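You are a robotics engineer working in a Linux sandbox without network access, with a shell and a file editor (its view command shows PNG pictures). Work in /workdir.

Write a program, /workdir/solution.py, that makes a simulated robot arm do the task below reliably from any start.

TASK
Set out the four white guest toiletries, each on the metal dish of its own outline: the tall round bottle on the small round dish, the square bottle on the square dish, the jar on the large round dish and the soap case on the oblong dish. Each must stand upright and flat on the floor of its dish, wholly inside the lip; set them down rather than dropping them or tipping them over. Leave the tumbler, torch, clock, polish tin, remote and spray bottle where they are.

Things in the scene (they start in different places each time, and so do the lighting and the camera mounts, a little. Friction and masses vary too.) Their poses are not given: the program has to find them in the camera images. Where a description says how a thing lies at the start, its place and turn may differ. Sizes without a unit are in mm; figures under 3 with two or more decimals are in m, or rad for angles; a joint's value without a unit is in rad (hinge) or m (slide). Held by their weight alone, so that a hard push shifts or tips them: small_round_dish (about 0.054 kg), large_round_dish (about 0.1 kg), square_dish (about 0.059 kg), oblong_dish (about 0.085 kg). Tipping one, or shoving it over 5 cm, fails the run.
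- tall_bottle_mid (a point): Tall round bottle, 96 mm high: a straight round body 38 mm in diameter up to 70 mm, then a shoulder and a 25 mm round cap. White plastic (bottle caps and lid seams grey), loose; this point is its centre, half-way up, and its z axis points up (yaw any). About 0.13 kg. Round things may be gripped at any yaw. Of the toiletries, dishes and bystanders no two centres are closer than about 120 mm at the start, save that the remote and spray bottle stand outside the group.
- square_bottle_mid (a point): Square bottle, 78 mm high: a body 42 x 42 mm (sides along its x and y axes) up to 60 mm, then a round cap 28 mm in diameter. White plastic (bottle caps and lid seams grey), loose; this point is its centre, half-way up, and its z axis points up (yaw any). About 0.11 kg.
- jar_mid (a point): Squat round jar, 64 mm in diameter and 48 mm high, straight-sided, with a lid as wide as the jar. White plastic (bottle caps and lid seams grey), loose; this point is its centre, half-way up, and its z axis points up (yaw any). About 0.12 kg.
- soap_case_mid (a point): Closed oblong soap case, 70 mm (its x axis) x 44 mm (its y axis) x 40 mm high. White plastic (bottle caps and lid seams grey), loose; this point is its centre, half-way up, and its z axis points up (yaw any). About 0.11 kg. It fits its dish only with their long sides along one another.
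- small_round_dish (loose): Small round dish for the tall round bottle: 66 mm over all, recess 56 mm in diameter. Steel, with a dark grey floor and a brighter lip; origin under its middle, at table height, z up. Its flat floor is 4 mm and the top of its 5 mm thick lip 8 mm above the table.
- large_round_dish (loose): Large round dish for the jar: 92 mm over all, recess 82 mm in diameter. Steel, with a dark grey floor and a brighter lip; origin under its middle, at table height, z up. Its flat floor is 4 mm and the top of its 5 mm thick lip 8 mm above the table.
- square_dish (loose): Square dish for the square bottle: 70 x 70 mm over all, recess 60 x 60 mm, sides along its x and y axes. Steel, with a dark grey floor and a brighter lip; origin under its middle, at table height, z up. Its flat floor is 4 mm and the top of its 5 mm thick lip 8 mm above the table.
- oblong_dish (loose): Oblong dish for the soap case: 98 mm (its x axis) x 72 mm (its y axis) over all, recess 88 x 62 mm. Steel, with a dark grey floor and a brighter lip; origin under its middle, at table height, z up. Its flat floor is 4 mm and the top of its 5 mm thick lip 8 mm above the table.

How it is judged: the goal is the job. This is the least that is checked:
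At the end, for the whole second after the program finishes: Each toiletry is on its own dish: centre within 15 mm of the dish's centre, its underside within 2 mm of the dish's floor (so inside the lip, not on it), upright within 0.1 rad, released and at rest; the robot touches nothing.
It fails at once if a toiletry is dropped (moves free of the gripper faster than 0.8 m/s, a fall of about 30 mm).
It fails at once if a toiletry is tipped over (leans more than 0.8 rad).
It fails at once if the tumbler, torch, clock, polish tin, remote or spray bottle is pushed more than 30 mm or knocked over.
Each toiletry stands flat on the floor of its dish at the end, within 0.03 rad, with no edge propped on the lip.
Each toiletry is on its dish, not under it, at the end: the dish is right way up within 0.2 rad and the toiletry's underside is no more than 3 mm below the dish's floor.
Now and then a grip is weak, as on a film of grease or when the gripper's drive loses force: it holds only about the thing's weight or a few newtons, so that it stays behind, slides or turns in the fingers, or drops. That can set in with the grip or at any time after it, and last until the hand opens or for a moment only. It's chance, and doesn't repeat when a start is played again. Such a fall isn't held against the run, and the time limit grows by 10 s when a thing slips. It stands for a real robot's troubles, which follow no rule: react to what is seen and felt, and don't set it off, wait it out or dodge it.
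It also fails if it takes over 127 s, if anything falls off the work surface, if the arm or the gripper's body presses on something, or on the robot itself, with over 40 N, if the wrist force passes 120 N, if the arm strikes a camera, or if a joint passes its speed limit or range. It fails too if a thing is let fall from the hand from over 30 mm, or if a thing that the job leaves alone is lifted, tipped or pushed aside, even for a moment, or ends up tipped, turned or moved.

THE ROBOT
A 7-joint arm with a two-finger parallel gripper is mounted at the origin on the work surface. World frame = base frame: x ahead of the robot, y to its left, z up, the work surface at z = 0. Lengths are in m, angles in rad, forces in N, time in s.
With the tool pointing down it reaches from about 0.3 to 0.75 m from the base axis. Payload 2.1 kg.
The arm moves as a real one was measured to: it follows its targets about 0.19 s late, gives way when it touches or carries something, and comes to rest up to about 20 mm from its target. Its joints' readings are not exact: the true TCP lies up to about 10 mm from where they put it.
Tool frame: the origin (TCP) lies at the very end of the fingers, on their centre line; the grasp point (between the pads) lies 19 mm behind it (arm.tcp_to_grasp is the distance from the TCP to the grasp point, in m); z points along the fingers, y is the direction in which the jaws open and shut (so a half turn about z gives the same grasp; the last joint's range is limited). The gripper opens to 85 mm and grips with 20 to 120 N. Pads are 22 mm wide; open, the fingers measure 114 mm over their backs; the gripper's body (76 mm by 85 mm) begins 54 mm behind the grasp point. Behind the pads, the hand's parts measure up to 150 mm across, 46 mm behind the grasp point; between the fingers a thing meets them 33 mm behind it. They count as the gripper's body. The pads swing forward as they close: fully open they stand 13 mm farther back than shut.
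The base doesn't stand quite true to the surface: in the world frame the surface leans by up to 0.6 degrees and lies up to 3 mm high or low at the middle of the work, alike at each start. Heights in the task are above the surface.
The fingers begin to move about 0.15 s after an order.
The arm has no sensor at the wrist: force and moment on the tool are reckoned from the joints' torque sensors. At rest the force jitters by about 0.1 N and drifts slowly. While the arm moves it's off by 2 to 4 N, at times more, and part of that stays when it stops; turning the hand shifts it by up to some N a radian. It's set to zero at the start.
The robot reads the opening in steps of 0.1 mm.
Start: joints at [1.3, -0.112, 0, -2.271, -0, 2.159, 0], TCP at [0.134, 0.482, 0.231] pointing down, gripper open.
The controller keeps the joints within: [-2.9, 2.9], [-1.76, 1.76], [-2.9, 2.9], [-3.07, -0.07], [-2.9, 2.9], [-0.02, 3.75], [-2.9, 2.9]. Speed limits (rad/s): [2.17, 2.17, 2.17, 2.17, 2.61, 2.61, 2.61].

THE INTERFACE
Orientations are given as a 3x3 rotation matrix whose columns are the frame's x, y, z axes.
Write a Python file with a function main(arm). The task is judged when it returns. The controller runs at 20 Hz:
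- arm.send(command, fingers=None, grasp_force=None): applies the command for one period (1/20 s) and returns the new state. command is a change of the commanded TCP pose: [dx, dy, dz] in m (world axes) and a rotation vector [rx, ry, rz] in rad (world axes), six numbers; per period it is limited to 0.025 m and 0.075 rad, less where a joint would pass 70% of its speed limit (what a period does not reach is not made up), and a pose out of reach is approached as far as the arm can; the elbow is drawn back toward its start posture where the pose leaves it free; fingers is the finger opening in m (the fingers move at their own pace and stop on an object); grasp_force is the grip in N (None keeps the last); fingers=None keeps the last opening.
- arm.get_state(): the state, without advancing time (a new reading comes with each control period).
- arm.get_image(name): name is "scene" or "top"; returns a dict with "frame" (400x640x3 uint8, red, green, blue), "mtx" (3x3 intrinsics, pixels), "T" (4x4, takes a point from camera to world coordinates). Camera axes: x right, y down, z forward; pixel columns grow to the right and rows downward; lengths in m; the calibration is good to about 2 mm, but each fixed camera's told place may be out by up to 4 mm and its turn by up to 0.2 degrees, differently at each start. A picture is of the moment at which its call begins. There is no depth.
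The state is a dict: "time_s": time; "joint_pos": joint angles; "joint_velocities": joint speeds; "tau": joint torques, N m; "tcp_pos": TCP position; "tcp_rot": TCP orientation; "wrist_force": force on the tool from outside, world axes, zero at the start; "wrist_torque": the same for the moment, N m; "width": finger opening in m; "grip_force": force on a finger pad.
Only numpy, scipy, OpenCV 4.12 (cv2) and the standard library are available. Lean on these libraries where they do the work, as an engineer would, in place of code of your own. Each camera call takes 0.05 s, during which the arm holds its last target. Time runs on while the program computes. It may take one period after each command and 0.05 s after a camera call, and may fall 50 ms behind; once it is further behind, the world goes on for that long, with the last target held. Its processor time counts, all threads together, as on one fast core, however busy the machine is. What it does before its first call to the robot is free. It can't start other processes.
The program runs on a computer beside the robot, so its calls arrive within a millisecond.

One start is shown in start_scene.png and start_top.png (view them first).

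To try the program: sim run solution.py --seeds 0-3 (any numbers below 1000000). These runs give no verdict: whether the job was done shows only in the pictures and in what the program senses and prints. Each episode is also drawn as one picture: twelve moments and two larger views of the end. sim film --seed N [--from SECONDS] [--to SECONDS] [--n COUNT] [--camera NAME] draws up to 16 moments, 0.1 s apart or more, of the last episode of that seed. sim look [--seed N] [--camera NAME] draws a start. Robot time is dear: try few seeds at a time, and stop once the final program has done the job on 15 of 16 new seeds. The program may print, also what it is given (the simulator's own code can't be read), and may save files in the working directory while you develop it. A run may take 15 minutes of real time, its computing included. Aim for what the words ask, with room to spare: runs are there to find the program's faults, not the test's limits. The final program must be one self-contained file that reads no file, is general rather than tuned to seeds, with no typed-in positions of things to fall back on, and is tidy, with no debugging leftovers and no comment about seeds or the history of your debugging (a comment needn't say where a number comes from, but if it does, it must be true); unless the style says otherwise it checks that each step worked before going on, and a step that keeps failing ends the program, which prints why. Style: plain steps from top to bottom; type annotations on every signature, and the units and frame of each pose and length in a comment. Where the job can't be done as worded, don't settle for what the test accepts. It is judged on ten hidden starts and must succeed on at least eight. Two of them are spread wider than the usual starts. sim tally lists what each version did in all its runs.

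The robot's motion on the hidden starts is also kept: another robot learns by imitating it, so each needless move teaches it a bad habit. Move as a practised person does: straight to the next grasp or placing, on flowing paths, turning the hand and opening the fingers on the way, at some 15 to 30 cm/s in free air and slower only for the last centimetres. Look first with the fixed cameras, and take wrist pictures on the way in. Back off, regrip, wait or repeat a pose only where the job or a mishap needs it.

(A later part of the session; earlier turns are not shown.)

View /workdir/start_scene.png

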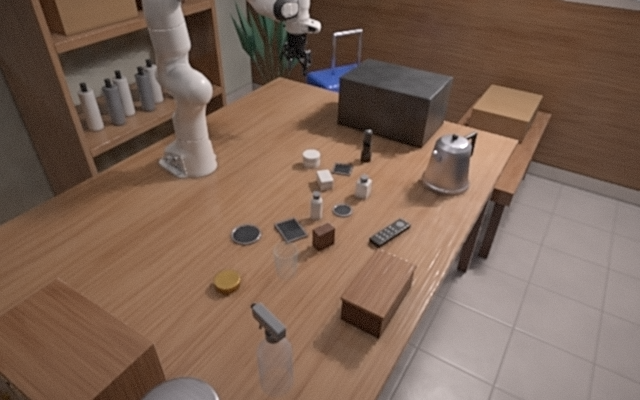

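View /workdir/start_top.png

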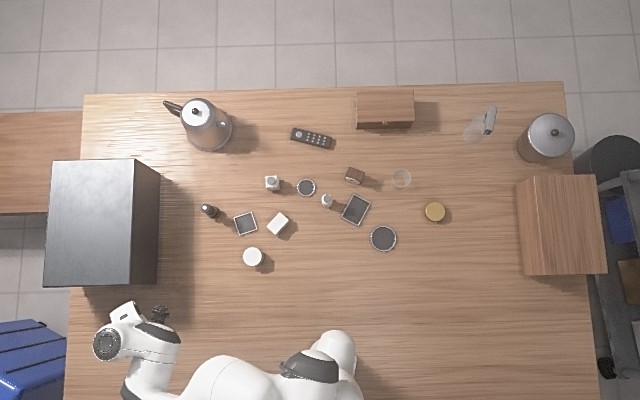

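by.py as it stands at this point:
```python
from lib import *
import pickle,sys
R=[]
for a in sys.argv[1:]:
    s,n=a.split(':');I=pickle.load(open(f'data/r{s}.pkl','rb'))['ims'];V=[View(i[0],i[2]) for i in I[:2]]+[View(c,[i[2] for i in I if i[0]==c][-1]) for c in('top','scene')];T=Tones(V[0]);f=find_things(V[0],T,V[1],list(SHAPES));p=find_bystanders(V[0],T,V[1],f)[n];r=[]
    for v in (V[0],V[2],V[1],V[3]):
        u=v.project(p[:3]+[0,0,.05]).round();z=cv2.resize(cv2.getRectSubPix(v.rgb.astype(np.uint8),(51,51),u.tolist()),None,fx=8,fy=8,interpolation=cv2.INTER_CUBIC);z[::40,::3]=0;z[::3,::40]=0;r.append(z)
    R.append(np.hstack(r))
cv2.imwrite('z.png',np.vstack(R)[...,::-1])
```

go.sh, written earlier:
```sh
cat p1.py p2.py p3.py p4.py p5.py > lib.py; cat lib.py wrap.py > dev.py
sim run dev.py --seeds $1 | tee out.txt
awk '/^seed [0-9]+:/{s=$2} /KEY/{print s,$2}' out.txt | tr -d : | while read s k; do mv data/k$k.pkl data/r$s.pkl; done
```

```bash
cd /workdir && md5sum solution.py && python3 by.py 400:tumbler; cat go.sh
```

View /workdir/z.png

```bash
cd /workdir && sed -n 1,520p solution.py
```

```bash
cd /workdir && sed -n 521,1100p solution.py
```

```text
52bfa248aea3bbbd21c0221b7aa344d3  solution.py
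cat p1.py p2.py p3.py p4.py p5.py | grep -v "#DBG" > solution.py; cp solution.py lib.py; cat solution.py wrap.py > dev.py
sim run dev.py --seeds $1 | tee out.txt
awk '/^seed [0-9]+:/{s=$2} /KEY/{print s,$2}' out.txt | tr -d : | while read s k; do mv data/k$k.pkl data/r$s.pkl; done
```

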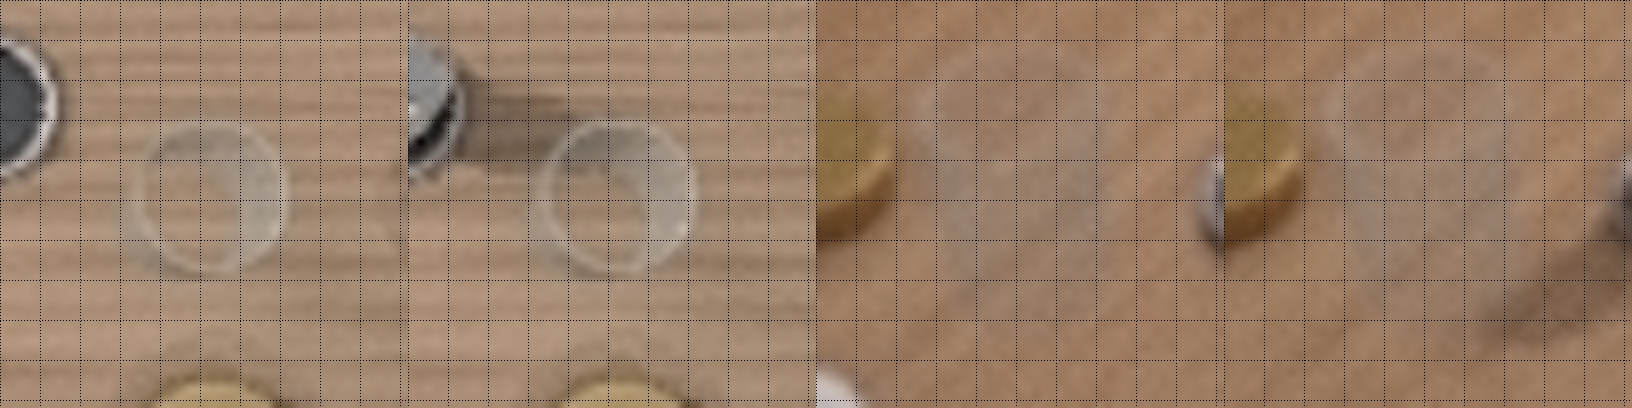

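```text
"""Set four toiletries on their dishes, guided by two fixed cameras and by touch.

Units are m, rad, N and s. Positions are in the world (base) frame unless a comment names another.
A "pose" is [x, y, z, yaw]: the middle of a thing's underside, or the TCP of the hand pointing down.
Pixels are [column, row].
"""
from collections.abc import Callable, Iterator
from functools import cache
from itertools import permutations, product
from typing import Any, NamedTuple

import cv2
import numpy as np
from scipy.optimize import linear_sum_assignment
from scipy.spatial.distance import cdist
from scipy.spatial.transform import Rotation

cv2.setNumThreads(1)
Array = np.ndarray


class Failure(Exception):
    """A step that cannot be made to work; the text says why."""


class Mishap(Exception):
    """A step that went wrong and is worth another try; the text says how."""


class WeakGrip(Exception):
    """The grip gave way at lift-off, and the toiletry is back where it stood."""


# ---------------------------------------------------------------- shapes

class Mesh(NamedTuple):
    quads: Array  # (n, 4, 3) corners in m, anticlockwise seen from outside
    paint: Array  # (n,) material of each face


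WHITE, GREY, STEEL, DARK, BLACK = range(5)


def circle(diameter: float, z: float) -> Array:
    """Level ring of points about the z axis (m, the shape's own frame)."""
    a = np.linspace(0, 2 * np.pi, 20, endpoint=False)
    return np.c_[diameter / 2 * np.cos(a), diameter / 2 * np.sin(a), np.full(len(a), z)]


def oblong(length: float, width: float, z: float) -> Array:
    """Level rectangle about the z axis, its length along x (m, the shape's own frame)."""
    return np.array([[i * length / 2, j * width / 2, z] for i, j in ((1, 1), (-1, 1), (-1, -1), (1, -1))])


def join(*meshes: Mesh) -> Mesh:
    return Mesh(*map(np.concatenate, zip(*meshes)))


def loft(rings: list[Array], paint: int, lid: int | None = None) -> Mesh:
    """Skin over successive rings (m), closed by a flat face on the last."""
    quads = [np.stack([a, np.roll(a, -1, 0), np.roll(b, -1, 0), b], 1) for a, b in zip(rings, rings[1:])]
    top = np.array([rings[-1][[i, i + 1, -i - 2, -i - 1]] for i in range(len(rings[-1]) // 2 - 1)])
    paints = [paint] * sum(map(len, quads)) + [paint if lid is None else lid] * len(top)
    return Mesh(np.concatenate(quads + [top]), np.array(paints))


def dish(outline: Callable[..., Array], *size: float) -> Mesh:
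    """Dish of the given outline and overall size (m), origin under its middle."""
    recess = [s - 0.010 for s in size]
    rings = [outline(*size, 0), outline(*size, 0.008), outline(*recess, 0.008), outline(*recess, DISH_FLOOR)]
    return loft(rings, STEEL, DARK)


def turn(yaw: float) -> Array:
    """Rotation matrix of a turn (rad) about z."""
    return cv2.Rodrigues(np.array([0.0, 0.0, yaw]))[0]


def moved(mesh: Mesh, position: Array, rotation: Array) -> Mesh:
    """The mesh with its own frame put at a world position (m) and rotation."""
    return Mesh(mesh.quads @ rotation.T + position, mesh.paint)


class Shape(NamedTuple):
    mesh: Mesh  # own frame, origin under the middle
    symmetry: float  # smallest turn about z (rad) that leaves it alike; 0 if round

    @property
    def size(self) -> Array:
        """Length, width and height (m, own frame)."""
        return np.ptp(self.mesh.quads, axis=(0, 1))

    def at(self, pose: Array) -> Mesh:
        """Its world mesh when it stands at a world pose (m, rad)."""
        return moved(self.mesh, pose[:3], turn(pose[3]))


DISH_FLOOR = 0.004  # m above the table
SHAPES = {
    "tall bottle": Shape(join(loft([circle(0.038, 0), circle(0.038, 0.070), circle(0.022, 0.085)], WHITE),
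                              loft([circle(0.025, 0.083), circle(0.025, 0.096)], GREY)), 0),
    "square bottle": Shape(join(loft([oblong(0.042, 0.042, 0), oblong(0.042, 0.042, 0.060)], WHITE),
                                loft([circle(0.028, 0.060), circle(0.028, 0.078)], GREY)), np.pi / 2),
    "jar": Shape(loft([circle(0.064, 0), circle(0.064, 0.048)], WHITE), 0),
    "soap case": Shape(loft([oblong(0.070, 0.044, 0), oblong(0.070, 0.044, 0.040)], WHITE), np.pi),
    "small round dish": Shape(dish(circle, 0.066), 0),
    "square dish": Shape(dish(oblong, 0.070, 0.070), np.pi / 2),
    "large round dish": Shape(dish(circle, 0.092), 0),
    "oblong dish": Shape(dish(oblong, 0.098, 0.072), np.pi),
}
BYSTANDERS = {  # sizes estimated from camera pictures
    "polish tin": Shape(loft([circle(0.068, 0), circle(0.068, 0.024)], GREY), 0),
    "remote": Shape(loft([oblong(0.150, 0.045, 0), oblong(0.150, 0.045, 0.022)], GREY), np.pi),
    "clock": Shape(loft([oblong(0.062, 0.038, 0), oblong(0.062, 0.038, 0.064)], GREY), np.pi),
    "torch": Shape(loft([circle(0.040, 0), circle(0.040, 0.045), circle(0.030, 0.055), circle(0.030, 0.133)], GREY), 0),
    "tumbler": Shape(loft([circle(0.062, 0), circle(0.068, 0.092), circle(0.060, 0.092), circle(0.054, 0.008)],
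                          GREY, DARK), 0),
}
DISH_OF = {"tall bottle": "small round dish", "square bottle": "square dish",
           "jar": "large round dish", "soap case": "oblong dish"}


# ---------------------------------------------------------------- pictures

class View:
    """One picture with its calibration."""

    def __init__(self, camera: str, image: dict[str, Array]) -> None:
        self.camera = camera
        smoothing, self.blur = (1.0, 0.75) if camera == "top" else (0.7, 1.05)  # pixels: applied, and resulting
        self.rgb = image["frame"].astype(np.float32)
        self.grey = cv2.GaussianBlur(cv2.cvtColor(self.rgb, cv2.COLOR_RGB2GRAY), (0, 0), smoothing)
        self.mtx = image["mtx"]
        self.rotation, self.origin = image["T"][:3, :3], image["T"][:3, 3]  # camera in the world, m

    def project(self, points: Array) -> Array:
        """Pixels of world points (m)."""
        rays = (points - self.origin) @ (self.rotation @ self.mtx.T)
        return rays[..., :2] / rays[..., 2:]

    def at_height(self, pixels: Array, z: float) -> Array:
        """World points (m) at world height z (m) on the pixels' lines of sight."""
        rays = np.insert(pixels, 2, 1, axis=-1) @ np.linalg.inv(self.mtx).T @ self.rotation.T
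        return self.origin + rays * (z - self.origin[2]) / rays[..., 2:]


def window(view: View, mesh: Mesh, margin: int) -> tuple[Array, Array]:
    """First pixel and size (pixels) of a patch round a world mesh."""
    pixels = view.project(mesh.quads).reshape(-1, 2)
    corner = np.floor(pixels.min(0)) - margin
    return corner, (np.ceil(pixels.max(0)) + margin + 1 - corner).astype(int)


def crop(image: Array, corner: Array, size: Array) -> Array:
    return cv2.getRectSubPix(image, size.tolist(), (corner + (size - 1) / 2).tolist())


def render(view: View, mesh: Mesh, corner: Array, size: Array) -> Array:
    """Layers of a patch showing a world mesh: first its coverage, then four shading terms for each material.

    Under any soft light the mesh looks like a weighted sum of the shading layers.
    """
    fine = 5
    normals = np.cross(mesh.quads[:, 2] - mesh.quads[:, 0], mesh.quads[:, 3] - mesh.quads[:, 1])
    normals /= np.linalg.norm(normals, axis=1, keepdims=True)
    centres = mesh.quads.mean(1)
    facing = np.flatnonzero(((view.origin - centres) * normals).sum(1) > 0)
    corners = np.round(((view.project(mesh.quads) - corner + 0.5) * fine - 0.5) * 16).astype(np.int32)
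    faces = np.full(size[::-1] * fine, len(normals), np.uint16)
    for i in facing[np.argsort(centres[facing, 2])]:
        cv2.fillConvexPoly(faces, corners[i], int(i), shift=4)
    ones = np.ones((len(normals), 1))
    terms = np.hstack([ones] + [np.c_[ones, normals] * (mesh.paint == p)[:, None] for p in np.unique(mesh.paint)])
    terms = np.vstack([terms, 0 * terms[0]]).astype(np.float32)
    layers = cv2.resize(terms.take(faces, 0), size.tolist(), interpolation=cv2.INTER_AREA)
    return cv2.GaussianBlur(layers, (0, 0), view.blur)


def backdrop(patch: Array, cover: Array) -> Array:
    """The patch with the covered part filled in from round about."""
    known = (cv2.dilate(cover, np.ones((3, 3))) < 0.2).astype(np.float32)
    both = np.dstack([patch * known, known])
    spread = cv2.GaussianBlur(both, (0, 0), 1.2) + 1e-3 * cv2.GaussianBlur(both, (0, 0), 5)
    return np.where(known > 0, patch, spread[..., 0] / (spread[..., 1] + 1e-12))


def regress(terms: Array, target: Array, weight: Array, damping: Array) -> Array:
    """Weighted linear least squares, each coefficient damped toward zero."""
    weighted = terms.T * weight
    return np.linalg.solve(weighted @ terms + np.diag(damping + 1e-4), weighted @ target)


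class Match(NamedTuple):
    pixel: Array  # where the anchor point is seen
    yaw: float  # rad by which the mesh was turned about the anchor
    misfit: float  # share of the contrast with the backdrop that is left unexplained
    covariance: Array  # rough uncertainty of the pixel, pixels squared


def match(view: View, mesh: Mesh, anchor: Array, turning: bool = False, ignore: Mesh | None = None) -> Match:
    """Slide (and turn) the drawing of a world mesh until it matches the picture.

    The anchor is a world point (m) of the mesh. Pixels that the world mesh `ignore` covers are left out.
    """
    corner, size = window(view, mesh, 4)
    shift, yaw = np.zeros(2), 0.0
    layers = render(view, mesh, corner, size)
    hidden = 0 * layers[..., 0] if ignore is None else render(view, ignore, corner, size)[..., 0]
    damping = np.kron(np.where(np.unique(mesh.paint) == BLACK, 1000, 0.3), [0, 1, 1, 1])  # black shows no shading
    for _ in range(10):
        patch, cover = crop(view.grey, corner + shift, size), layers[..., 0]
        behind = backdrop(patch, cover + hidden)
        near = (cover > 0.02) & (hidden < 0.1)
        shading, target = layers[near][:, 1:], (patch - behind * (1 - cover))[near]
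        shades = regress(shading, target, np.ones(len(target)), damping)
        drawing = layers[..., 1:] @ shades + behind * (1 - cover)
        error = (patch - drawing)[near]
        weight = 1 / (1 + (error / (3 * np.median(abs(error)) + 3)) ** 2)
        slopes = [-slope for slope in np.gradient(drawing)[::-1]]
        if turning:
            centred = Mesh(mesh.quads - anchor, mesh.paint)
            ahead, astern = (render(view, moved(centred, anchor, turn(yaw + d)), corner, size) for d in (0.04, -0.04))
            change = (ahead - astern) / 0.08
            slopes.append(change[..., 1:] @ shades - behind * change[..., 0])
        slopes = np.stack(slopes, -1)[near]
        step = regress(np.c_[slopes, shading], target, weight, np.r_[np.zeros(2 + turning), damping])
        shift += np.clip(step[:2], -1.5, 1.5)
        if turning:
            yaw += np.clip(step[2], -0.15, 0.15)
            layers = render(view, moved(centred, anchor, turn(yaw)), corner, size)
        if abs(step[:2]).max() < 0.03 and (not turning or abs(step[2]) < 0.01):
            break
    noise, contrast = (error ** 2).sum() + 1, ((patch - behind)[near] ** 2).sum() + 1
    sharpness = slopes[:, :2].T * weight @ slopes[:, :2] + 1e-3 * np.eye(2)
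    covariance = 9 * noise / (len(error) + 1) * np.linalg.inv(sharpness)
    return Match(view.project(anchor) + shift, yaw, np.sqrt(noise / contrast), covariance)


def fit_pose(view: View, shape: Shape, pose: Array) -> tuple[Array, float]:
    """Refine a standing thing's world pose (m, rad), keeping its height; also returns the misfit."""
    anchor = pose[:3] + [0, 0, 0.75 * shape.size[2]]
    found = match(view, shape.at(pose), anchor, shape.symmetry > 0)
    return np.r_[view.at_height(found.pixel, anchor[2])[:2], pose[2], pose[3] + found.yaw], found.misfit


# ---------------------------------------------------------------- finding things

BRIGHTNESS = {WHITE: 1.55, GREY: 1.05, STEEL: 1.35, DARK: 0.65}  # seen from above, as a multiple of the wood's


class Tones:
    """How each pixel of a picture differs from the wood around it."""

    def __init__(self, view: View) -> None:
        def relative(image: Array, scale: float) -> Array:
            return image * scale / np.maximum(cv2.medianBlur(np.uint8(np.clip(image * scale, 0, 255)), 61), 1)

        red, green, blue = cv2.split(cv2.GaussianBlur(view.rgb, (0, 0), 0.8))
        level = cv2.GaussianBlur(view.grey, (0, 0), 1.6) + 1  # the cameras blur colour more than brightness
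        self.plain = 1 - relative((red - blue) / level, 255)  # wood 0, colourless 1
        self.ruddy = relative((red - green) / level, 500) - relative((green - blue) / level, 500)  # yellow < 0 < red
        self.light = relative(view.grey, 1)  # wood 1


def within(top: View, pixels: Array, reach: float) -> Array:
    """Those overhead pixels that show the table in front of the robot, within `reach` (m) of its base."""
    x, y, _ = top.at_height(pixels, 0).T
    return pixels[(x > 0.15) & (abs(y) < 0.6) & (np.hypot(x, y) > 0.27) & (np.hypot(x, y) < reach)]


def peaks_of(image: Array, least: float) -> Array:
    """Pixels of the local maxima above a threshold, highest first."""
    summits = (image == cv2.dilate(image, np.ones((11, 11)))) & (image > least)
    pixels = np.int32(cv2.connectedComponentsWithStats(np.uint8(summits))[3][1:].round())
    return pixels[np.argsort(-image[pixels[:, 1], pixels[:, 0]])]


def unclaimed(view: View, poses: dict[str, Array]) -> Array:
    """Mask of the pixels away from the things at the given world poses (m, rad)."""
    mask = np.ones(view.grey.shape, np.uint8)
    for name, pose in poses.items():
        pixels = view.project((SHAPES | BYSTANDERS)[name].at(pose).quads).reshape(-1, 2)
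        cv2.fillConvexPoly(mask, cv2.convexHull(np.int32(pixels.round())), 0)
    return cv2.erode(mask, np.ones((5, 5))) > 0


def guesses(top: View, shape: Shape, pixel: Array) -> list[Array]:
    """World poses (m, rad), at a spread of yaws, of a shape that stands on the table and is seen at a pixel."""
    xy = top.at_height(pixel, 0.6 * shape.size[2])[:2]
    return [np.r_[xy, 0, yaw] for yaw in np.arange(0, shape.symmetry or 0.1, 0.4)]


def unlikeness(top: View, tones: Tones, mesh: Mesh) -> float:
    """How far (0 is best) the colour and brightness at a white or steel world mesh are from its usual look."""
    corner, size = window(top, mesh, 4)
    layers = render(top, mesh, corner, size)
    cover = layers[..., 0].copy()
    lit = 0.65 * layers[..., 1::4] + 0.35 * layers[..., 4::4]  # sides are dimmer, and tinted by the wood
    bright = lit @ np.float32([BRIGHTNESS[paint] for paint in np.unique(mesh.paint)]) + 1 - cover
    plain, light = (crop(image, corner - 2, size + 4) for image in (tones.plain, tones.light))
    outline = 1 - cv2.matchTemplate(plain, cv2.GaussianBlur(lit.sum(-1), (0, 0), 1.6), cv2.TM_CCOEFF_NORMED)
    tone = cv2.matchTemplate(light, bright, cv2.TM_SQDIFF, mask=cover) / (cover ** 2).sum()
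    return float((3 * outline + tone).min())


def darkness(view: View, point: Array) -> float:
    """How dark (0 to 1) the picture is at a world point (m), compared with the table around it."""
    pixel = view.project(point).tolist()
    spot, around = (cv2.getRectSubPix(view.grey, (n, n), pixel) for n in (7, 61))
    return float(np.clip((0.8 - np.percentile(spot, 35) / (np.median(around) + 1)) / 0.3, 0, 1))


def find_things(top: View, tones: Tones, scene: View, names: list[str],
                mask: Array | bool = True, worst: float = 1.6) -> dict[str, Array]:
    """World poses (m, rad) of the named toiletries and dishes, sought upright within a mask of overhead pixels.

    A thing whose best mismatch is above `worst` is left out.
    """
    depth = cv2.distanceTransform(np.uint8((tones.plain > 0.4) & mask), cv2.DIST_L2, 5)
    pixels = within(top, peaks_of(cv2.GaussianBlur(depth, (0, 0), 2.5), 0.8), 0.82)
    costs, poses = np.zeros((len(names), len(pixels))), np.zeros((len(names), len(pixels), 4))
    for i, shape in enumerate(SHAPES[name] for name in names):
        for j, pixel in enumerate(pixels):
            trials = guesses(top, shape, pixel)
            scores = [unlikeness(top, tones, shape.at(pose)) for pose in trials]
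            costs[i, j], poses[i, j] = min(scores) + 1, trials[np.argmin(scores)]
        for j in np.argsort(costs[i])[:3]:
            poses[i, j], misfit = fit_pose(top, shape, poses[i, j])
            costs[i, j] = unlikeness(top, tones, shape.at(poses[i, j])) + misfit
            if WHITE in shape.mesh.paint:  # from above a bystander can pass for a bottle, but not from the side
                middle = poses[i, j, :3] + [0, 0, 0.5 * shape.size[2]]
                aside = match(scene, shape.at(poses[i, j]), middle)
                costs[i, j] += 0.4 * darkness(scene, middle) + 0.4 * min(aside.misfit, 1)
    return {names[i]: poses[i, j] for i, j in zip(*linear_sum_assignment(costs)) if costs[i, j] < worst}


def find_bystanders(top: View, tones: Tones, scene: View, known: dict[str, Array]) -> dict[str, Array]:
    """World poses (m, rad) of those bystanders that can be recognised, each by its own tone."""
    dark = np.clip((0.8 - tones.light) / 0.3, 0, 1)
    evidence = {"polish tin": -tones.ruddy / 0.5, "remote": tones.plain / 0.7, "clock": tones.ruddy / 0.35,
                "torch": dark + tones.plain, "tumbler": tones.plain / 0.4}
    found: dict[str, Array] = {}
    for name, shape in BYSTANDERS.items():
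        image = np.float32(np.clip(evidence[name], -0.3, 1.2) * unclaimed(top, known | found))
        blobs = cv2.GaussianBlur(image, (0, 0), 6) - cv2.GaussianBlur(image, (0, 0), 12)
        best = 0.7
        for pixel in within(top, peaks_of(blobs, 0.04), 0.88)[:8]:
            for pose in guesses(top, shape, pixel):
                corner, size = window(top, shape.at(pose), 4)
                pattern = cv2.GaussianBlur(render(top, shape.at(pose), corner, size)[..., 1], (0, 0), 1.3)
                scores = cv2.matchTemplate(crop(image, corner - 8, size + 16), pattern, cv2.TM_CCOEFF_NORMED)
                _, score, _, shift = cv2.minMaxLoc(scores)
                middle = top.at_height(pixel + shift - 8, 0.6 * shape.size[2])
                if name in ("clock", "torch"):  # unlike a shadow, these are dark from the side too
                    score -= 0.15 * (1 - darkness(scene, middle))
                if score > best:
                    best, found[name] = score, np.r_[middle[:2], pose[2:]]
    return found


def find_surroundings(top: View, known: dict[str, Array]) -> Array:
    """World points (m) over the outlines of the big dark or colourless things around the group."""
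    warmth = cv2.GaussianBlur(top.rgb[..., 0] - top.rgb[..., 2], (0, 0), 1.5) / (top.grey + 1)
    middle = top.project(np.mean([pose[:3] for pose in known.values()], 0)).tolist()
    wood_grey, wood_warmth = (np.median(cv2.getRectSubPix(image, (200, 100), middle)) for image in (top.grey, warmth))
    mask = np.uint8((top.grey < 0.45 * wood_grey) | (warmth < 0.6 * wood_warmth)) * unclaimed(top, known)
    mask = cv2.dilate(cv2.erode(mask, np.ones((9, 9))), np.ones((13, 13)))
    outline = np.argwhere(mask > cv2.erode(mask, np.ones((3, 3))))[::3, ::-1]
    return top.at_height(outline, 0) + [0, 0, 0.22]  # m: all are taken to be this high


def unchanged(before: View, after: View, mesh: Mesh) -> bool:
    """Whether two pictures from one camera look alike where a world mesh is."""
    patches = [crop(view.grey, *window(before, mesh, -1)) for view in (before, after)]
    return cv2.matchTemplate(*patches, cv2.TM_CCOEFF_NORMED).item() > 0.7


def judge_seat(name: str, dish_pose: Array, views: list[View]) -> tuple[dict[str, float], Array]:
    """Misfits of the pictures with a toiletry seated in, propped on or missing from its dish at a world pose (m, rad).

    The overhead picture comes first. Also returns the world pose (m, rad) at which to grip it if it is propped.
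    """
    shape, rotation, dish_mesh = SHAPES[name], turn(dish_pose[3]), SHAPES[DISH_OF[name]].mesh

    def misfit(*contents: Mesh) -> float:
        mesh = moved(join(dish_mesh, *contents), dish_pose[:3], rotation)
        return float(np.sqrt(np.prod([match(view, mesh, dish_pose[:3]).misfit for view in views])))

    seated = [misfit(moved(shape.mesh, np.array([x, y, DISH_FLOOR]), np.eye(3)))
              for x, y in product((-0.005, 0, 0.005), repeat=2)]
    propped, grips = [], []
    for outward in (turn(angle)[:, 0] for angle in np.arange(12) * np.pi / 6):  # dish frame
        tilt = Rotation.from_rotvec(np.cross(outward, [0, 0, 0.004]) / np.ptp(shape.mesh.quads @ outward)).as_matrix()
        base = 0.0115 * outward / (abs(outward).max() if shape.symmetry else 1) + [0, 0, DISH_FLOOR + 0.002]
        propped.append(misfit(moved(shape.mesh, base, tilt)))
        grips.append(base + 0.6 * shape.size[2] * tilt[:, 2] * [1, 1, 0])
    misfits = {"seated": min(seated), "propped on the lip": min(propped), "missing": misfit()}
    pose, doubt = fit_pose(views[0], shape, dish_pose + [0, 0, DISH_FLOOR, 0])
    if shape.size[2] > shape.size[0] or doubt > 0.25:  # only a squat thing shows clearly against its dish
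        pose = dish_pose + np.r_[rotation @ grips[np.argmin(propped)], 0]
    elif np.linalg.norm((pose - dish_pose)[:2]) < 0.004 and abs(pose[3] - dish_pose[3]) < 0.06:
        misfits["propped on the lip"] = np.inf
    return misfits, pose


# ---------------------------------------------------------------- where the hand really is

# Modified Denavit-Hartenberg links of the arm: a (m), d (m), alpha (quarter turns).
LINKS = [(0, 0.333, 0), (0, 0, -1), (0, 0.316, 1), (0.0825, 0, 1), (-0.0825, 0.384, -1), (0, 0, 1), (0.088, 0, 1)]
FLIP = np.diag([1.0, -1.0, -1.0])  # the "hand frame" is the tool frame turned about x, so that z points to the wrist
KNUCKLES = 0.07  # m, hand frame z: the middle of the gripper's outline
CAP = 0.350  # m, hand frame z: the dark round cap on the last joint
CAP_MESH = join(loft([circle(0.076, CAP - 0.003), circle(0.074, CAP)], WHITE),
                loft([circle(0.074, CAP), circle(0.064, CAP + 0.003)], GREY),
                loft([circle(0.064, CAP + 0.003), circle(0.042, CAP + 0.005)], DARK, STEEL))
HANDLE = turn(-np.pi / 4)  # hand frame: the wrist's handle sticks out along this rotation's x axis
WRIST_MESH = join(loft([circle(0.090, 0.160), circle(0.100, 0.170), circle(0.100, 0.230)], WHITE),
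                  moved(loft([oblong(0.1, 0.07, 0.172), oblong(0.1, 0.07, 0.220)], WHITE),
                        0.045 * HANDLE[:, 0], HANDLE))


def joint_axes(angles: Array) -> tuple[Array, Array]:
    """A world point (m) on each joint's axis, and the axis's direction, at the given joint angles (rad)."""
    point, rotation, points, axes = np.zeros(3), np.eye(3), [], []
    for (a, d, alpha), angle in zip(LINKS, angles):
        point = point + a * rotation[:, 0]
        rotation = rotation @ cv2.Rodrigues(np.array([alpha * np.pi / 2, 0, 0]))[0] @ turn(angle)
        point = point + d * rotation[:, 2]
        points.append(point)
        axes.append(rotation[:, 2])
    return np.array(points), np.array(axes)


def gripper_mesh(opening: float) -> Mesh:
    """The gripper as it looks to the camera at a given opening (m), in the hand frame (m)."""
    def bar(start: Array, end: Array, width: float, thickness: float) -> Mesh:
        length = np.linalg.norm(end - start)
        y, z = (end - start) / length
        rings = [oblong(1e-4, 1e-4, 0), oblong(width, thickness, 0), oblong(width, thickness, length)]
        return moved(loft(rings, BLACK), np.r_[0, start], np.array([[1, 0, 0], [0, z, y], [0, -y, z]]))

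    # Each finger is a four-bar linkage; its pivots are given as (y, z).
    swing = np.arcsin((opening / 2 - 0.0057) / 0.0575)
    inner, outer = np.array([0.0132, 0.1017]), np.array([0.0306, 0.1077])
    knuckle = inner + 0.0575 * np.array([np.sin(swing), -np.cos(swing)])
    elbow = outer + turn(swing - 0.7)[:2, :2] @ [0.0315, -0.001]
    heel, tip = knuckle + [0.018, 0.0065], knuckle - [0.0035, 0.0445]
    finger = join(bar(tip + [0, 0.002], tip + [0, 0.0375], 0.019, 0.003),
                  bar(tip + [0.004, 0.022], knuckle, 0.015, 0.010),
                  bar(inner, knuckle, 0.024, 0.008), bar(elbow, heel, 0.022, 0.009),
                  bar(outer, elbow, 0.006, 0.006), bar(knuckle, heel, 0.013, 0.009))
    body = loft([circle(0.030, 0.106), circle(0.070, 0.128), circle(0.070, 0.170)], DARK)
    palm = loft([oblong(0.032, 0.042, 0.081), oblong(0.030, 0.062, 0.128)], BLACK)
    return join(finger, moved(finger, np.zeros(3), turn(np.pi)), palm, body)


class Calibration:
    """Estimates the small errors of cameras, table and joint readings from all that the cameras have seen.

    Things are placed where the overhead camera, as told, sees them on a table at z = 0. `offset` turns the
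    arm's reading into that same reckoning of the world frame.
    """

    PART = {"top": slice(0, 7), "scene": slice(7, 14), "table": slice(14, 17), "joints": slice(17, 24)}
    # Each camera's shift (m) and turn (rad) in world axes and its zoom, the table's height (m) and slopes, the joints
    # (rad): their usual values, as measured on this robot with these cameras, and how far they may be from those.
    USUAL = 1e-3 * np.array([0, 0, 0, 0, 0, 0, 2.5] * 2 + [0, 5.3, -6.6] + [-0.5, 3, 6.8, -1.2, 25, 5.3, 0])
    SPREAD = 1e-3 * np.array([2.5, 2.5, 2.5, 1.8, 1.8, 1.8, 2] * 2 + [1.5, 2, 2] + [2, 2, 2, 2, 3, 2, 2])

    def __init__(self, top: View) -> None:
        self.top = top
        self.errors = self.USUAL
        self.equations: list[Array] = []

    def camera_effect(self, view: View, point: Array) -> Array:
        """How the errors seem to move a world point (m) for one camera."""
        effect = np.zeros((3, len(self.SPREAD)))
        ray, axis = point - view.origin, view.rotation[:, 2]
        effect[:, self.PART[view.camera]] = np.c_[np.eye(3), np.cross(np.eye(3), ray).T, ray - axis * (axis @ ray)]
        return effect

    def joint_effect(self, angles: Array, point: Array) -> Array:
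        """How the errors move a world point (m) of the hand, at the given joint angles (rad)."""
        effect = np.zeros((3, len(self.SPREAD)))
        points, axes = joint_axes(angles)
        effect[:, self.PART["joints"]] = np.cross(axes, point - points).T
        return effect

    def table_effect(self, point: Array) -> Array:
        """How the errors move a world point (m) that was located from the overhead picture."""
        effect = -self.camera_effect(self.top, point)
        rise = -effect[2]
        rise[self.PART["table"]] = 1, point[0] - 0.5, point[1]
        ray = point - self.top.origin
        return effect + np.outer(ray / ray[2], rise)

    def observe(self, view: View, mesh: Mesh, anchor: Array, effect: Array, ignore: Mesh | None = None) -> None:
        """Find a world mesh in a picture and refit the errors; `effect` is theirs on its anchor (m, world)."""
        effect = effect + self.camera_effect(view, anchor)
        shift = effect @ self.errors
        found = match(view, moved(mesh, shift, np.eye(3)), anchor + shift,
                      ignore=ignore and moved(ignore, shift, np.eye(3)))
        if found.misfit > 0.55:
            return
        pixel = view.project(anchor)
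        slope = (view.project(anchor + 1e-3 * np.eye(3)) - pixel).T / 1e-3
        noise = np.linalg.cholesky(found.covariance + 0.2 ** 2 * np.eye(2))
        self.equations.append(np.linalg.solve(noise, np.c_[slope @ effect, found.pixel - pixel]))
        system = np.vstack(self.equations)
        terms, seen, weight = system[:, :-1], system[:, -1], np.ones(len(system))
        for _ in range(8):  # reweighting, so that a false match does little harm
            scaled = regress(terms * self.SPREAD, seen - terms @ self.USUAL, weight, np.ones(len(self.SPREAD)))
            self.errors = self.USUAL + self.SPREAD * scaled
            weight = np.repeat(1 / (1 + ((terms @ self.errors - seen).reshape(-1, 2) ** 2).sum(1) / 4), 2)

    def observe_thing(self, scene: View, shape: Shape, pose: Array) -> None:
        """Tie the two cameras together by a thing whose world pose (m, rad) came from overhead."""
        anchor = pose[:3] + [0, 0, 0.75 * shape.size[2]]
        self.observe(scene, shape.at(pose), anchor, self.table_effect(anchor))
```

```text
    def observe_hand(self, view: View, state: dict[str, Any], held: Mesh | None) -> None:
        """Use the wrist's cap (overhead) or the gripper (from the side); `held` is in the hand frame (m)."""
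        position, rotation = state["tcp_pos"], state["tcp_rot"] @ FLIP
        if view.camera == "top":
            mesh, height, ignore = CAP_MESH, CAP, None
        else:
            mesh, height = gripper_mesh(state["width"]), KNUCKLES
            ignore = moved(join(WRIST_MESH, held) if held else WRIST_MESH, position, rotation)
        anchor = position + height * rotation[:, 2]
        effect = self.joint_effect(state["joint_pos"], anchor)
        self.observe(view, moved(mesh, position, rotation), anchor, effect, ignore)

    def load_shift(self, scene: View, state: dict[str, Any], held: Mesh) -> Array:
        """How far (m, world x and y) a held thing is seen from where its mesh (m, hand frame) puts it."""
        position, rotation = state["tcp_pos"], state["tcp_rot"] @ FLIP
        rotation = Rotation.from_rotvec(self.offset(state)[3:]).as_matrix() @ rotation
        effect = self.joint_effect(state["joint_pos"], position) + self.camera_effect(scene, position)
        position = position + effect @ self.errors
        found = match(scene, moved(held, position, rotation), position,
                      ignore=moved(gripper_mesh(state["width"]), position, rotation))
        seen = found.pixel - scene.project(position)
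        if found.misfit > 0.55 or np.linalg.norm(seen) > 2.5:
            return np.zeros(2)
        play = rotation * [0.002, 0.001, 0.0018]  # m: columns are its likely shifts along the hand's axes
        slope = (scene.project(position + play.T) - scene.project(position)).T
        noise = found.covariance + (0.04 + 1.5 * found.misfit ** 2) * np.eye(2)
        shift = (play @ slope.T @ np.linalg.solve(slope @ slope.T + noise, seen))[:2]
        return shift / max(1, np.linalg.norm(shift) / 0.0025)  # capped, as clutter behind it can mislead the match

    def still_stands(self, scene: View, shape: Shape, pose: Array) -> bool:
        """Whether the side camera clearly shows a thing at a world pose (m, rad)."""
        anchor = pose[:3] + [0, 0, 0.75 * shape.size[2]]
        shift = (self.table_effect(anchor) + self.camera_effect(scene, anchor)) @ self.errors
        found = match(scene, shape.at(pose + np.r_[shift, 0]), anchor + shift)
        return found.misfit < 0.4 and np.linalg.norm(found.pixel - scene.project(anchor + shift)) < 1

    def offset(self, state: dict[str, Any]) -> Array:
        """Shift (m) and rotation vector (rad), in world axes, from the TCP's reading to its pose among the things."""
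        point, angles = state["tcp_pos"], state["joint_pos"]
        shift = (self.joint_effect(angles, point) - self.table_effect(point * [1, 1, 0])) @ self.errors
        return np.r_[shift, self.errors[self.PART["joints"]] @ joint_axes(angles)[1]]


# ---------------------------------------------------------------- moving

PERIOD = 0.05  # s
LAGS = np.linspace(0.185, 0.345, 5)  # s: the arm is expected at the mean of its targets of this long ago
CRUISE, CREEP, ACCELERATION = 0.27, 0.025, 0.7  # m/s, m/s, m/s^2
JOINT_SPEED = 1.0  # rad/s above which the hand slows down
TURN_RADIUS = 0.27  # m of travel that one rad of turning counts for
GRIP = 50.0  # N
# Each joint's target is led by this time (s) and angle (rad) while it moves, so that all joints keep in step.
LEAD_TIME = np.array([-0.06, 0, -0.06, 0.03, 0, -0.02, 0])
LEAD_ANGLE = np.array([0.0015, 0.006, 0.0015, -0.002, 0, 0.027, 0.010])


class Hand:
    """Steers the downward-pointing hand to world poses, making up for friction, sag and reading errors."""

    def __init__(self, arm: Any, calibration: Calibration) -> None:
        self.arm, self.calibration = arm, calibration
        self.state = arm.get_state()
        self.offset = calibration.offset(self.state)  # m and rad, world axes; follows the calibration smoothly
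        x_axis = self.state["tcp_rot"][:, 0]
        self.target = np.r_[self.position, np.arctan2(x_axis[1], x_axis[0])]  # world pose, m and rad
        self.history = [np.r_[self.state["time_s"] - PERIOD, self.target]]  # recent targets with their times
        self.error = np.zeros(6)  # m and rad, world axes
        self.lead = np.zeros(7)  # rad, per joint
        self.joint_speed = 0.0  # rad/s, the highest that the last step asked for
        self.correction = np.zeros(6)  # m and rad, world axes
        self.forces = [self.state["wrist_force"][2]]  # N, world z
        self.opening = 0.085  # m, as ordered
        self.held: Mesh | None = None  # m, hand frame
        self.load_shift = np.zeros(6)  # m and rad, world axes: added to the offset while something is held

    @property
    def position(self) -> Array:
        """Best estimate of the TCP's world position (m)."""
        return self.state["tcp_pos"] + self.offset[:3]

    @property
    def push(self) -> float:
        """Upward force (N) on the hand, above its recent level."""
        return self.forces[-1] - np.median(self.forces[-24:])

    def look(self, camera: str) -> View:
        """Take a picture, and use it to improve the calibration."""
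        state = self.arm.get_state()
        self.history.append(np.r_[state["time_s"], self.target])
        view = View(camera, self.arm.get_image(camera))
        self.calibration.observe_hand(view, state, self.held)
        if self.held and camera == "scene":
            self.load_shift[:2] = self.calibration.load_shift(view, state, self.held)
        return view

    def hold(self, mesh: Mesh | None) -> None:
        """Note what is now between the fingers (m, hand frame)."""
        self.held, self.load_shift = mesh, np.zeros(6)

    def step(self, target: Array, free: bool = True, stride: float = 1.0) -> None:
        """Command a world pose (m, rad) for one period, with joint leads and PID feedback.

        Corrections only build up while the hand is `free`. `stride` is how many periods' travel the step covers.
        """
        self.state = self.arm.get_state()
        now = self.state["time_s"]
        times, *poses = np.transpose(self.history)
        due = np.array([np.interp(now - LAGS, times, values).mean() for values in poses])
        drift = 0.3 * free * (self.calibration.offset(self.state) + self.load_shift - self.offset)
        self.offset = self.offset + drift
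        twist = Rotation.from_matrix(turn(due[3]) @ FLIP @ self.state["tcp_rot"].T).as_rotvec()
        error = np.r_[due[:3] - self.state["tcp_pos"], twist] - self.offset
        move = np.insert(target - self.target, 3, [0, 0])
        points, axes = joint_axes(self.state["joint_pos"])
        jacobian = np.c_[np.cross(axes, self.state["tcp_pos"] - points), axes].T
        speeds = np.linalg.pinv(jacobian) @ move / (PERIOD * stride)
        self.joint_speed = abs(speeds).max()
        self.lead += 0.5 * (LEAD_TIME * speeds + LEAD_ANGLE * np.tanh(speeds / 0.04) - self.lead) * free
        correction = 0.55 * error + 1.05 * (error - self.error) + jacobian @ self.lead
        limit = np.repeat([0.005, 0.02], 3)
        gain = 1.6 if np.linalg.norm(move) < 0.1 * PERIOD else 0.7  # 1/s: firmer on the slow last stretch
        lost = error - np.clip(error, -3 * limit, 3 * limit)  # so large an error means that a command was cut short
        command = move - drift + correction - self.correction
        command += (gain * np.clip(error, -limit, limit) + 1.5 * lost) * PERIOD * free
        self.target, self.error, self.correction = target, error, correction
        self.history = self.history[-10:] + [np.r_[now, target]]
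        self.state = self.arm.send(command, fingers=self.opening, grasp_force=GRIP)
        self.forces.append(self.state["wrist_force"][2])

    def follow(self, path: Array, creep: float = 0.0, watch: bool = True) -> Iterator[float]:
        """Move along world poses (m, rad), slowly for the last `creep` m, yielding the way left (m) each period.

        With `watch`, each camera takes one look at the hand on the way in.
        """
        marks = np.r_[0, np.cumsum(np.linalg.norm(np.diff(path, axis=0) * [1, 1, 1, TURN_RADIUS], axis=1))]
        looks = [(0.16 + creep, "top"), (0.11 + creep, "scene")] * watch  # m of way left
        cruise = np.clip(np.sqrt(0.5 * np.linalg.norm(path[-1, :2] - path[0, :2])), 0.12, CRUISE)  # for tight arches
        left, speed, looked = marks[-1], 0.0, False
        while left > 0:
            looking = bool(looks) and left < looks[0][0] and not looked
            speed = (speed + ACCELERATION * PERIOD) / max(1, self.joint_speed / JOINT_SPEED)
            speed = min(speed, cruise, CREEP + 2.8 * max(left - creep, 0))
            stride = 1.5 if looking or looked else 1.0  # bridges the pause of a look
            left = max(left - speed * PERIOD * stride, 0)
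            self.step(np.array([np.interp(marks[-1] - left, marks, values) for values in path.T]), stride=stride)
            yield left
            if looked := looking:
                self.look(looks.pop(0)[1])
        for _ in range(12):
            if np.linalg.norm(self.position - self.target[:3]) < 0.003:
                return
            self.step(self.target)
            yield 0.0

    def go(self, path: Array) -> None:
        """Move along world poses (m, rad) without taking pictures."""
        for _ in self.follow(path, watch=False):
            pass

    def stop_pressing(self) -> None:
        """Bring the target back up to the height at which the hand was stopped."""
        height = self.position[2] - 0.002
        while self.target[2] < height:
            self.step(np.r_[self.target[:2], min(height, self.target[2] + 0.015), self.target[3]], free=False)

    def set_fingers(self, opening: float) -> None:
        """Order an opening (m) and wait until the fingers stop; the wait is used for pictures."""
        self.opening = opening
        for camera in ("scene", "top"):
            self.step(self.target, free=False)
            self.look(camera)
        self.step(self.target, free=False)
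        for _ in range(30):
            before = self.state["width"]
            self.step(self.target, free=False)
            if abs(self.state["width"] - opening) < 0.002 or abs(self.state["width"] - before) < 0.0003:
                return


# ---------------------------------------------------------------- planning

CLEAR_HEIGHT = 0.17  # m above the table: clear of the torch, the tallest thing in the group


class Grasp(NamedTuple):
    cost: float
    width: float  # m, of the toiletry between the pads
    height: float  # m, of the TCP above the toiletry's underside
    pick_yaw: float  # rad, world
    pick_opening: float  # m
    place_yaw: float  # rad, world
    place_opening: float  # m


@cache
def edge_points(name: str) -> Array:
    """Points (m, the thing's own frame) about a centimetre apart on the edges that a hand from above could meet."""
    quads = (SHAPES | BYSTANDERS)[name].mesh.quads
    points = np.linspace(quads[:, 2], quads[:, 3], 12).reshape(-1, 3)
    points = points[np.argsort(-points[:, 2] - np.hypot(points[:, 0], points[:, 1]))]
    return points[np.unique(np.round(points / 0.009), axis=0, return_index=True)[1]]


def obstacles_for(name: str, poses: dict[str, Array]) -> Array:
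    """World points (m) on everything but the named toiletry and the dishes, which the fingertips stay above."""
    return np.vstack([edge_points(other) @ turn(pose[3]).T + pose[:3] for other, pose in poses.items()
                      if other != name and other not in DISH_OF.values()])


def hand_boxes(opening: float) -> Array:
    """Boxes round the hand at an opening (m): rows of centre x, y, half size x, y and lowest z (m, hand frame)."""
    tip = 0.0572 - np.sqrt(0.0575 ** 2 - (opening / 2 - 0.0057) ** 2)  # the pads swing back as they open
    return np.array([[0, 0, 0.011, opening / 2 + 0.013, tip],
                     [0, 0, 0.019, opening / 2 + 0.020, tip + 0.028],
                     [0, 0, 0.015, opening / 2 + 0.032, tip + 0.040],
                     [0, 0, 0.015, 0.070, 0.075],
                     [0, 0, 0.038, 0.043, 0.073],
                     [0, 0, 0.048, 0.048, 0.160],
                     [0.045, -0.045, 0.040, 0.040, 0.170]])


def clearance(poses: Array, boxes: Array, points: Array) -> Array:
    """Distance (m) from world points (m) to the hand's boxes and all above them, at each world pose (m, rad)."""
    near = ((points[:, :2] > poses[:, :2].min(0) - 0.15) & (points[:, :2] < poses[:, :2].max(0) + 0.15)).all(1)
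    dx, dy, z = np.moveaxis(points[near] - poses[:, None, :3], -1, 0)
    cos, sin = np.cos(poses[:, 3:]), np.sin(poses[:, 3:])
    x, y = cos * dx + sin * dy, cos * dy - sin * dx
    return np.min([np.maximum(np.maximum(abs(x - cx) - hx, abs(y - cy) - hy), low - z).min(1, initial=0.1)
                   for cx, cy, hx, hy, low in boxes], 0)


def plan_grasp(name: str, poses: dict[str, Array], surroundings: Array, yaw_now: float) -> Grasp:
    """The grasp that leaves most room at both ends and needs least turning from a world yaw (rad)."""
    shape, obstacles = SHAPES[name], obstacles_for(name, poses)
    length, width, tall = shape.size
    lowest = max(0.011, tall - 0.046)  # m above its underside: pads on the body, palm clear of the top

    def options(pose: Array, across: float, twist: float, height: float) -> tuple[Array, Array, Array]:
        """Cost, world yaw (rad) and best opening (m) of each way to hold the toiletry at a world pose (m, rad)."""
        yaws = pose[3] + twist + np.arange(-30, 31) * (shape.symmetry or np.pi / 16)
        last_joint = np.arctan2(pose[1], pose[0]) - yaws
        yaws, last_joint = yaws[abs(last_joint) < 2.3], last_joint[abs(last_joint) < 2.3]
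        hands = np.c_[np.tile(pose[:3] + [0, 0, height], (len(yaws), 1)), yaws]
        openings = np.unique(np.minimum(across + np.array([0.015, 0.021, 0.028]), 0.085))
        costs = np.array([(np.maximum(0.020 - clearance(hands, hand_boxes(opening), obstacles), 0) / 0.005) ** 2
                          + ((across + 0.028 - opening) / 0.009) ** 2 for opening in openings])
        hemmed_in = np.clip((0.04 - clearance(hands, hand_boxes(0.085), surroundings)) / 0.01, 0, 5)
        return costs.min(0) + hemmed_in + 0.15 * last_joint ** 2, yaws, openings[costs.argmin(0)]

    sides = [(width, 0.0)] + [(length, np.pi / 2)] * (shape.symmetry == np.pi)
    way, grasps = (seat(name, poses) - poses[name])[:2], []
    for (across, twist), extra in product(sides, (0.0, 0.008)):
        pick_costs, picks, pick_openings = options(poses[name], across, twist, lowest + extra)
        place_costs, places, place_openings = options(seat(name, poses), across, twist, lowest + extra)
        if np.linalg.norm(way) < 0.02:  # propped on the lip: jaws that close along its lean set it upright
            pick_costs += 8 * np.cos(picks - np.arctan2(way[1], way[0])) ** 2
        costs = (pick_costs + 0.7 * abs(picks - yaw_now))[:, None] + place_costs + abs(picks[:, None] - places)
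        i, j = np.unravel_index(costs.argmin(), costs.shape)
        grasps.append(Grasp(costs[i, j] + extra / 0.004, across, lowest + extra,
                            picks[i], pick_openings[i], places[j], place_openings[j]))
    return min(grasps)


def seat(name: str, poses: dict[str, Array]) -> Array:
    """World pose (m, rad) of a toiletry in the middle of its dish."""
    return poses[DISH_OF[name]] + [0, 0, DISH_FLOOR, 0]


def plan_order(names: list[str], poses: dict[str, Array], surroundings: Array, here: Array) -> list[str]:
    """The order with the roomiest grasps and the least travel from a world pose (m, rad)."""
    @cache
    def grasp_cost(name: str, done: frozenset[str]) -> float:
        return plan_grasp(name, poses | {other: seat(other, poses) for other in done}, surroundings, 0.0).cost

    def cost(order: tuple[str, ...]) -> float:
        starts = [here] + [seat(name, poses) for name in order]
        return sum(grasp_cost(name, frozenset(order[:i])) + np.linalg.norm((poses[name] - starts[i])[:2]) / TURN_RADIUS
                   for i, name in enumerate(order))

    return list(min(permutations(names), key=cost))


def arch(start: Array, goal: Array, height: float, corner: float = 0.10) -> Array:
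    """World poses (m, rad) up from start, over at a world height (m) and down to goal, with rounded corners (m)."""
    span = max(np.linalg.norm(goal[:2] - start[:2]), 0.01)
    run = min(1.2 * corner, span / 2)
    rise, fall = np.clip([height - start[2] - 0.025, height - goal[2] - 0.04], 0, corner)
    t = np.linspace(0, 1, 20)[:, None]
    bezier = np.c_[(1 - t) ** 2, 2 * t * (1 - t), t ** 2]
    along, z = np.vstack([[0, start[2]], bezier @ [[0, height - rise], [0, height], [run, height]],
                          np.linspace([run, height], [span - run, height], 30),
                          bezier @ [[span - run, height], [span, height], [span, height - fall]], [span, goal[2]]]).T
    path = start + np.outer(along / span, goal - start)
    path[:, 2] = z
    radius = np.hypot(path[:, 0], path[:, 1])
    bulge = max(0, min(0.36, radius[0], radius[-1]) - radius.min())  # keeps away from the robot's own base
    path[:, :2] *= (1 + bulge * np.sin(np.pi * along / span) / radius)[:, None]
    return path


def plan_path(start: Array, goal: Array, boxes: Array, obstacles: Array, least: float) -> Array:
    """The lowest arch between two world poses (m, rad), from world height `least` (m) up, that clears the obstacles."""
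    least = max(least, start[2], goal[2])
    ends = clearance(np.array([start, goal]), boxes, obstacles) - 0.003
    most = max(least, CLEAR_HEIGHT + 0.04 - boxes[:, 4].min())
    for height, corner in product(np.arange(least, most + 0.001, 0.02), (0.10, 0.06)):
        path = arch(start, goal, height, corner)
        away = np.linalg.norm(path[:, None, :2] - [start[:2], goal[:2]], axis=2)
        if (clearance(path, boxes, obstacles) >= np.minimum((ends + 0.7 * away).min(1), 0.028)).all():
            break
    return path


# ---------------------------------------------------------------- the steps

def safe_height(poses: dict[str, Array]) -> float:
    """Height (m) above the table below which nothing may travel: high if a bystander could not be located."""
    return 0.06 if all(name in poses for name in ("clock", "torch", "tumbler")) else CLEAR_HEIGHT


def reach_for(hand: Hand, name: str, poses: dict[str, Array], grasp: Grasp) -> None:
    """Bring the open fingers down round a toiletry; `poses` are world poses (m, rad)."""
    pose = poses[name]
    goal = np.r_[pose[:2], pose[2] + grasp.height, grasp.pick_yaw]  # world, m and rad
    least = max(safe_height(poses), SHAPES[name].size[2] + 0.075)  # m, world z
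    boxes = hand_boxes(max(hand.opening, grasp.pick_opening))
    path = plan_path(hand.target, goal + [0, 0, 0.015, 0], boxes, obstacles_for(name, poses), least)
    tight = grasp.pick_opening - grasp.width < 0.018
    for left in hand.follow(np.vstack([path, goal]), creep=0.012 * tight):
        if hand.target[2] > path[:, 2].max() - 0.015:
            hand.opening = grasp.pick_opening
        if left < 0.12 and hand.push > 9:
            hand.stop_pressing()
            raise Mishap("the hand met something on the way down")
    if np.linalg.norm(hand.position - goal[:3]) > 0.009:
        raise Mishap("the hand did not reach it")


def grip(hand: Hand, name: str, poses: dict[str, Array], grasp: Grasp) -> Array:
    """Close on a toiletry. Returns where the middle of its underside is in the hand frame (m)."""
    hand.set_fingers(0.0)
    if abs(hand.state["width"] - grasp.width) > 0.004:
        hand.set_fingers(grasp.pick_opening)
        raise Mishap("the fingers did not close on its width")
    pose = poses[name]  # world, m and rad
    inside = turn(-grasp.pick_yaw) @ (pose[:3] - hand.position) * [1, 0, 1]  # the jaws have centred it
    poses[name] = np.r_[hand.position + turn(grasp.pick_yaw) @ inside, pose[3]]
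    hand.hold(moved(SHAPES[name].mesh, inside, turn(pose[3] - grasp.pick_yaw)))
    return inside


def place(hand: Hand, name: str, poses: dict[str, Array], grasp: Grasp, inside: Array) -> bool:
    """Carry a toiletry, held at `inside` (m, hand frame), to its dish, lower it until it touches and let go.

    Returns whether it was felt to touch at the height of the dish's floor.
    """
    goal = np.r_[seat(name, poses)[:3] - turn(grasp.place_yaw) @ inside, grasp.place_yaw]  # world, m and rad
    load = np.r_[inside[:2], np.ptp(hand.held.quads, axis=(0, 1))[:2] / 2, inside[2] - 0.015]  # it may slide down
    boxes = np.vstack([hand_boxes(grasp.width), load])
    lift = safe_height(poses) if np.linalg.norm((goal - hand.target)[:2]) > 0.03 else 0.025  # m above the table
    path = plan_path(hand.target, goal + [0, 0, 0.012, 0], boxes, obstacles_for(name, poses), lift - inside[2])
    start, height, touched = hand.position, hand.position[2], False  # world, m
    for left in hand.follow(np.vstack([path, goal - [0, 0, 0.015, 0]]), creep=0.020):
        if hand.state["grip_force"] < 0.6 * GRIP and np.linalg.norm(hand.position - start) < 0.008:
            hand.go(np.array([hand.target, path[0]]))
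            raise WeakGrip
        if hand.state["width"] < grasp.width / 2:
            raise Mishap("it slipped out of the fingers")
        sinking, height = height - hand.position[2], hand.position[2]
        if left < 0.06 and np.allclose(hand.target[:2], goal[:2], atol=0.001):
            stalled, at_floor = sinking < 0.0005, height < goal[2] + 0.002
            if touched := (stalled and hand.push > 3.5) or (at_floor and hand.push > 2.5):
                break
    hand.stop_pressing()
    hand.set_fingers(grasp.place_opening)
    hand.hold(None)
    if hand.state["width"] < grasp.place_opening - 0.005:
        raise Failure(f"the fingers will not let go of the {name}")
    return touched and height - goal[2] < 0.0025


def transfer(hand: Hand, name: str, poses: dict[str, Array], grasp: Grasp) -> bool:
    """Take a toiletry from its world pose (m, rad) to its dish. Returns whether it was felt to touch the floor."""
    reach_for(hand, name, poses, grasp)
    for _ in range(3):
        inside = grip(hand, name, poses, grasp)  # m, hand frame
        try:
            return place(hand, name, poses, grasp, inside)
        except WeakGrip:
            print(f"The grip on the {name} gave way; gripping again.")
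            hand.set_fingers(grasp.pick_opening)
            hand.hold(None)
    raise Mishap("the grip keeps giving way")


def look_past_arm(hand: Hand, first: list[View], spots: Array) -> list[View]:
    """Lift the hand to the nearest place where the arm hides none of the world points (m), and take both pictures.

    `first` and the result each hold an overhead and a side picture.
    """
    places = []
    for radius, bearing in product(np.arange(0.3, 0.66, 0.05), np.arange(-1.3, 1.31, 0.1)):
        wrist = np.array([radius * np.cos(bearing), radius * np.sin(bearing), CLEAR_HEIGHT + 0.33])  # world, m
        if abs(wrist[1]) < 0.42 and (radius < 0.52 or abs(bearing) < 0.35):  # stays over the group, off the furniture
            limbs = np.r_[np.linspace([0, 0, 0.7], wrist, 12), np.linspace(wrist - [0, 0, 0.28], wrist, 6)]  # world, m
            gaps = [cdist(view.project(limbs), view.project(spots)).min() for view in first]  # pixels
            hiding = 0.05 * max(70 - gaps[0], 0) + 0.004 * max(40 - gaps[1], 0)
            pose = np.r_[wrist[:2], CLEAR_HEIGHT + 0.02, np.clip(hand.target[3], bearing - 2.2, bearing + 2.2)]
            places.append((np.linalg.norm(pose[:2] - hand.target[:2]) + hiding, pose))
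    goal = min(places, key=lambda entry: entry[0])[1]  # world, m and rad
    hand.go(arch(hand.target, goal, max(hand.target[2], goal[2]), corner=0.06))
    return [hand.look(view.camera) for view in first]


def find_again(hand: Hand, name: str, poses: dict[str, Array], first: list[View]) -> None:
    """Update a toiletry's world pose (m, rad) after a mishap; `first` holds the pictures of the start."""
    hand.hold(None)
    hand.opening = hand.opening or SHAPES[name].size[1] + 0.015
    hand.step(hand.target)
    if hand.calibration.still_stands(hand.look("scene"), SHAPES[name], poses[name]):
        return
    dishes = {other: poses[other] for other in DISH_OF.values()}
    rest = {other: pose for other, pose in poses.items() if other != name and other not in dishes}
    nearby = np.vstack([circle(0.16, 0) + hand.position * [1, 1, 0], poses[name][:3]])  # world, m
    everywhere = np.array([[x, y, 0] for x in (0.36, 0.5, 0.65) for y in np.linspace(-0.4, 0.4, 7)])  # world, m
    for spots in (nearby, np.vstack([nearby, everywhere])):
        top, scene = look_past_arm(hand, first, spots)
        tones = Tones(top)
        mask = unclaimed(top, rest) & (unclaimed(top, dishes) | (tones.light > Tones(first[0]).light + 0.2))
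        if found := find_things(top, tones, scene, [name], mask, worst=1.1):
            poses.update(found)
            break
    else:
        raise Failure(f"the {name} is nowhere to be seen upright; it may have fallen over")
    pose, misfit = fit_pose(top, SHAPES[DISH_OF[name]], poses[DISH_OF[name]])
    if misfit < 0.35:  # the fall may have knocked the dish
        poses[DISH_OF[name]] = pose


def set_out(arm: Any) -> None:
    """The whole job; raises Failure if it cannot be done."""
    # 1. Find everything, and tie the cameras and the arm together.
    first = top, scene = [View(camera, arm.get_image(camera)) for camera in ("top", "scene")]
    tones = Tones(top)
    poses = find_things(top, tones, scene, list(SHAPES))  # world, m and rad
    if missing := [name for name in SHAPES if name not in poses]:
        raise Failure(f"cannot find the {', '.join(missing)}")
    poses |= find_bystanders(top, tones, scene, poses)
    surroundings = find_surroundings(top, poses)
    calibration = Calibration(top)
    for name, shape in SHAPES.items():
        calibration.observe_thing(scene, shape, poses[name])
    calibration.observe_hand(top, arm.get_state(), None)
    hand = Hand(arm, calibration)

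    todo, tries, felt_floor = list(DISH_OF), dict.fromkeys(DISH_OF, 0), {}
    trouble = ""
    while todo:
        # 2. Take each toiletry to its dish, trying again after a mishap.
        todo = plan_order(todo, poses, surroundings, hand.target)
        while todo:
            name = todo[0]
            tries[name] += 1
            if tries[name] > 4:
                raise Failure(f"four tries with the {name} have failed; last, {trouble}")
            grasp = plan_grasp(name, poses, surroundings, hand.target[3])
            try:
                felt_floor[name] = transfer(hand, name, poses, grasp)
                poses[name] = seat(name, poses)
                todo.remove(name)
            except Mishap as mishap:
                trouble = str(mishap)
                print(f"Trouble with the {name}: {trouble}.")
                find_again(hand, name, poses, first)

        # 3. Withdraw and check with both cameras; whatever is not inside its lip is set down afresh.
        views = look_past_arm(hand, first, np.array([poses[name][:3] for name in DISH_OF]))
        for name, dish_name in DISH_OF.items():
            misfits, grip_pose = judge_seat(name, poses[dish_name], views)
            misfits["propped on the lip"] *= 1.15 if felt_floor[name] else 1.03  # what was felt counts as well
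            misfits["missing"] *= 0.8 if unchanged(top, views[0], SHAPES[dish_name].at(poses[dish_name])) else 1.1
            verdict = min(misfits, key=misfits.get)
            if verdict != "seated":
                trouble = f"it looks {verdict}"
                print(f"Trouble with the {name}: {trouble}.")
                todo.append(name)
                poses[name] = grip_pose
                if verdict == "missing":
                    find_again(hand, name, poses, first)


def main(arm: Any) -> None:
    try:
        set_out(arm)
        print("All four toiletries stand on their dishes.")
    except Failure as failure:
        print(f"Stopped: {failure}.")
```

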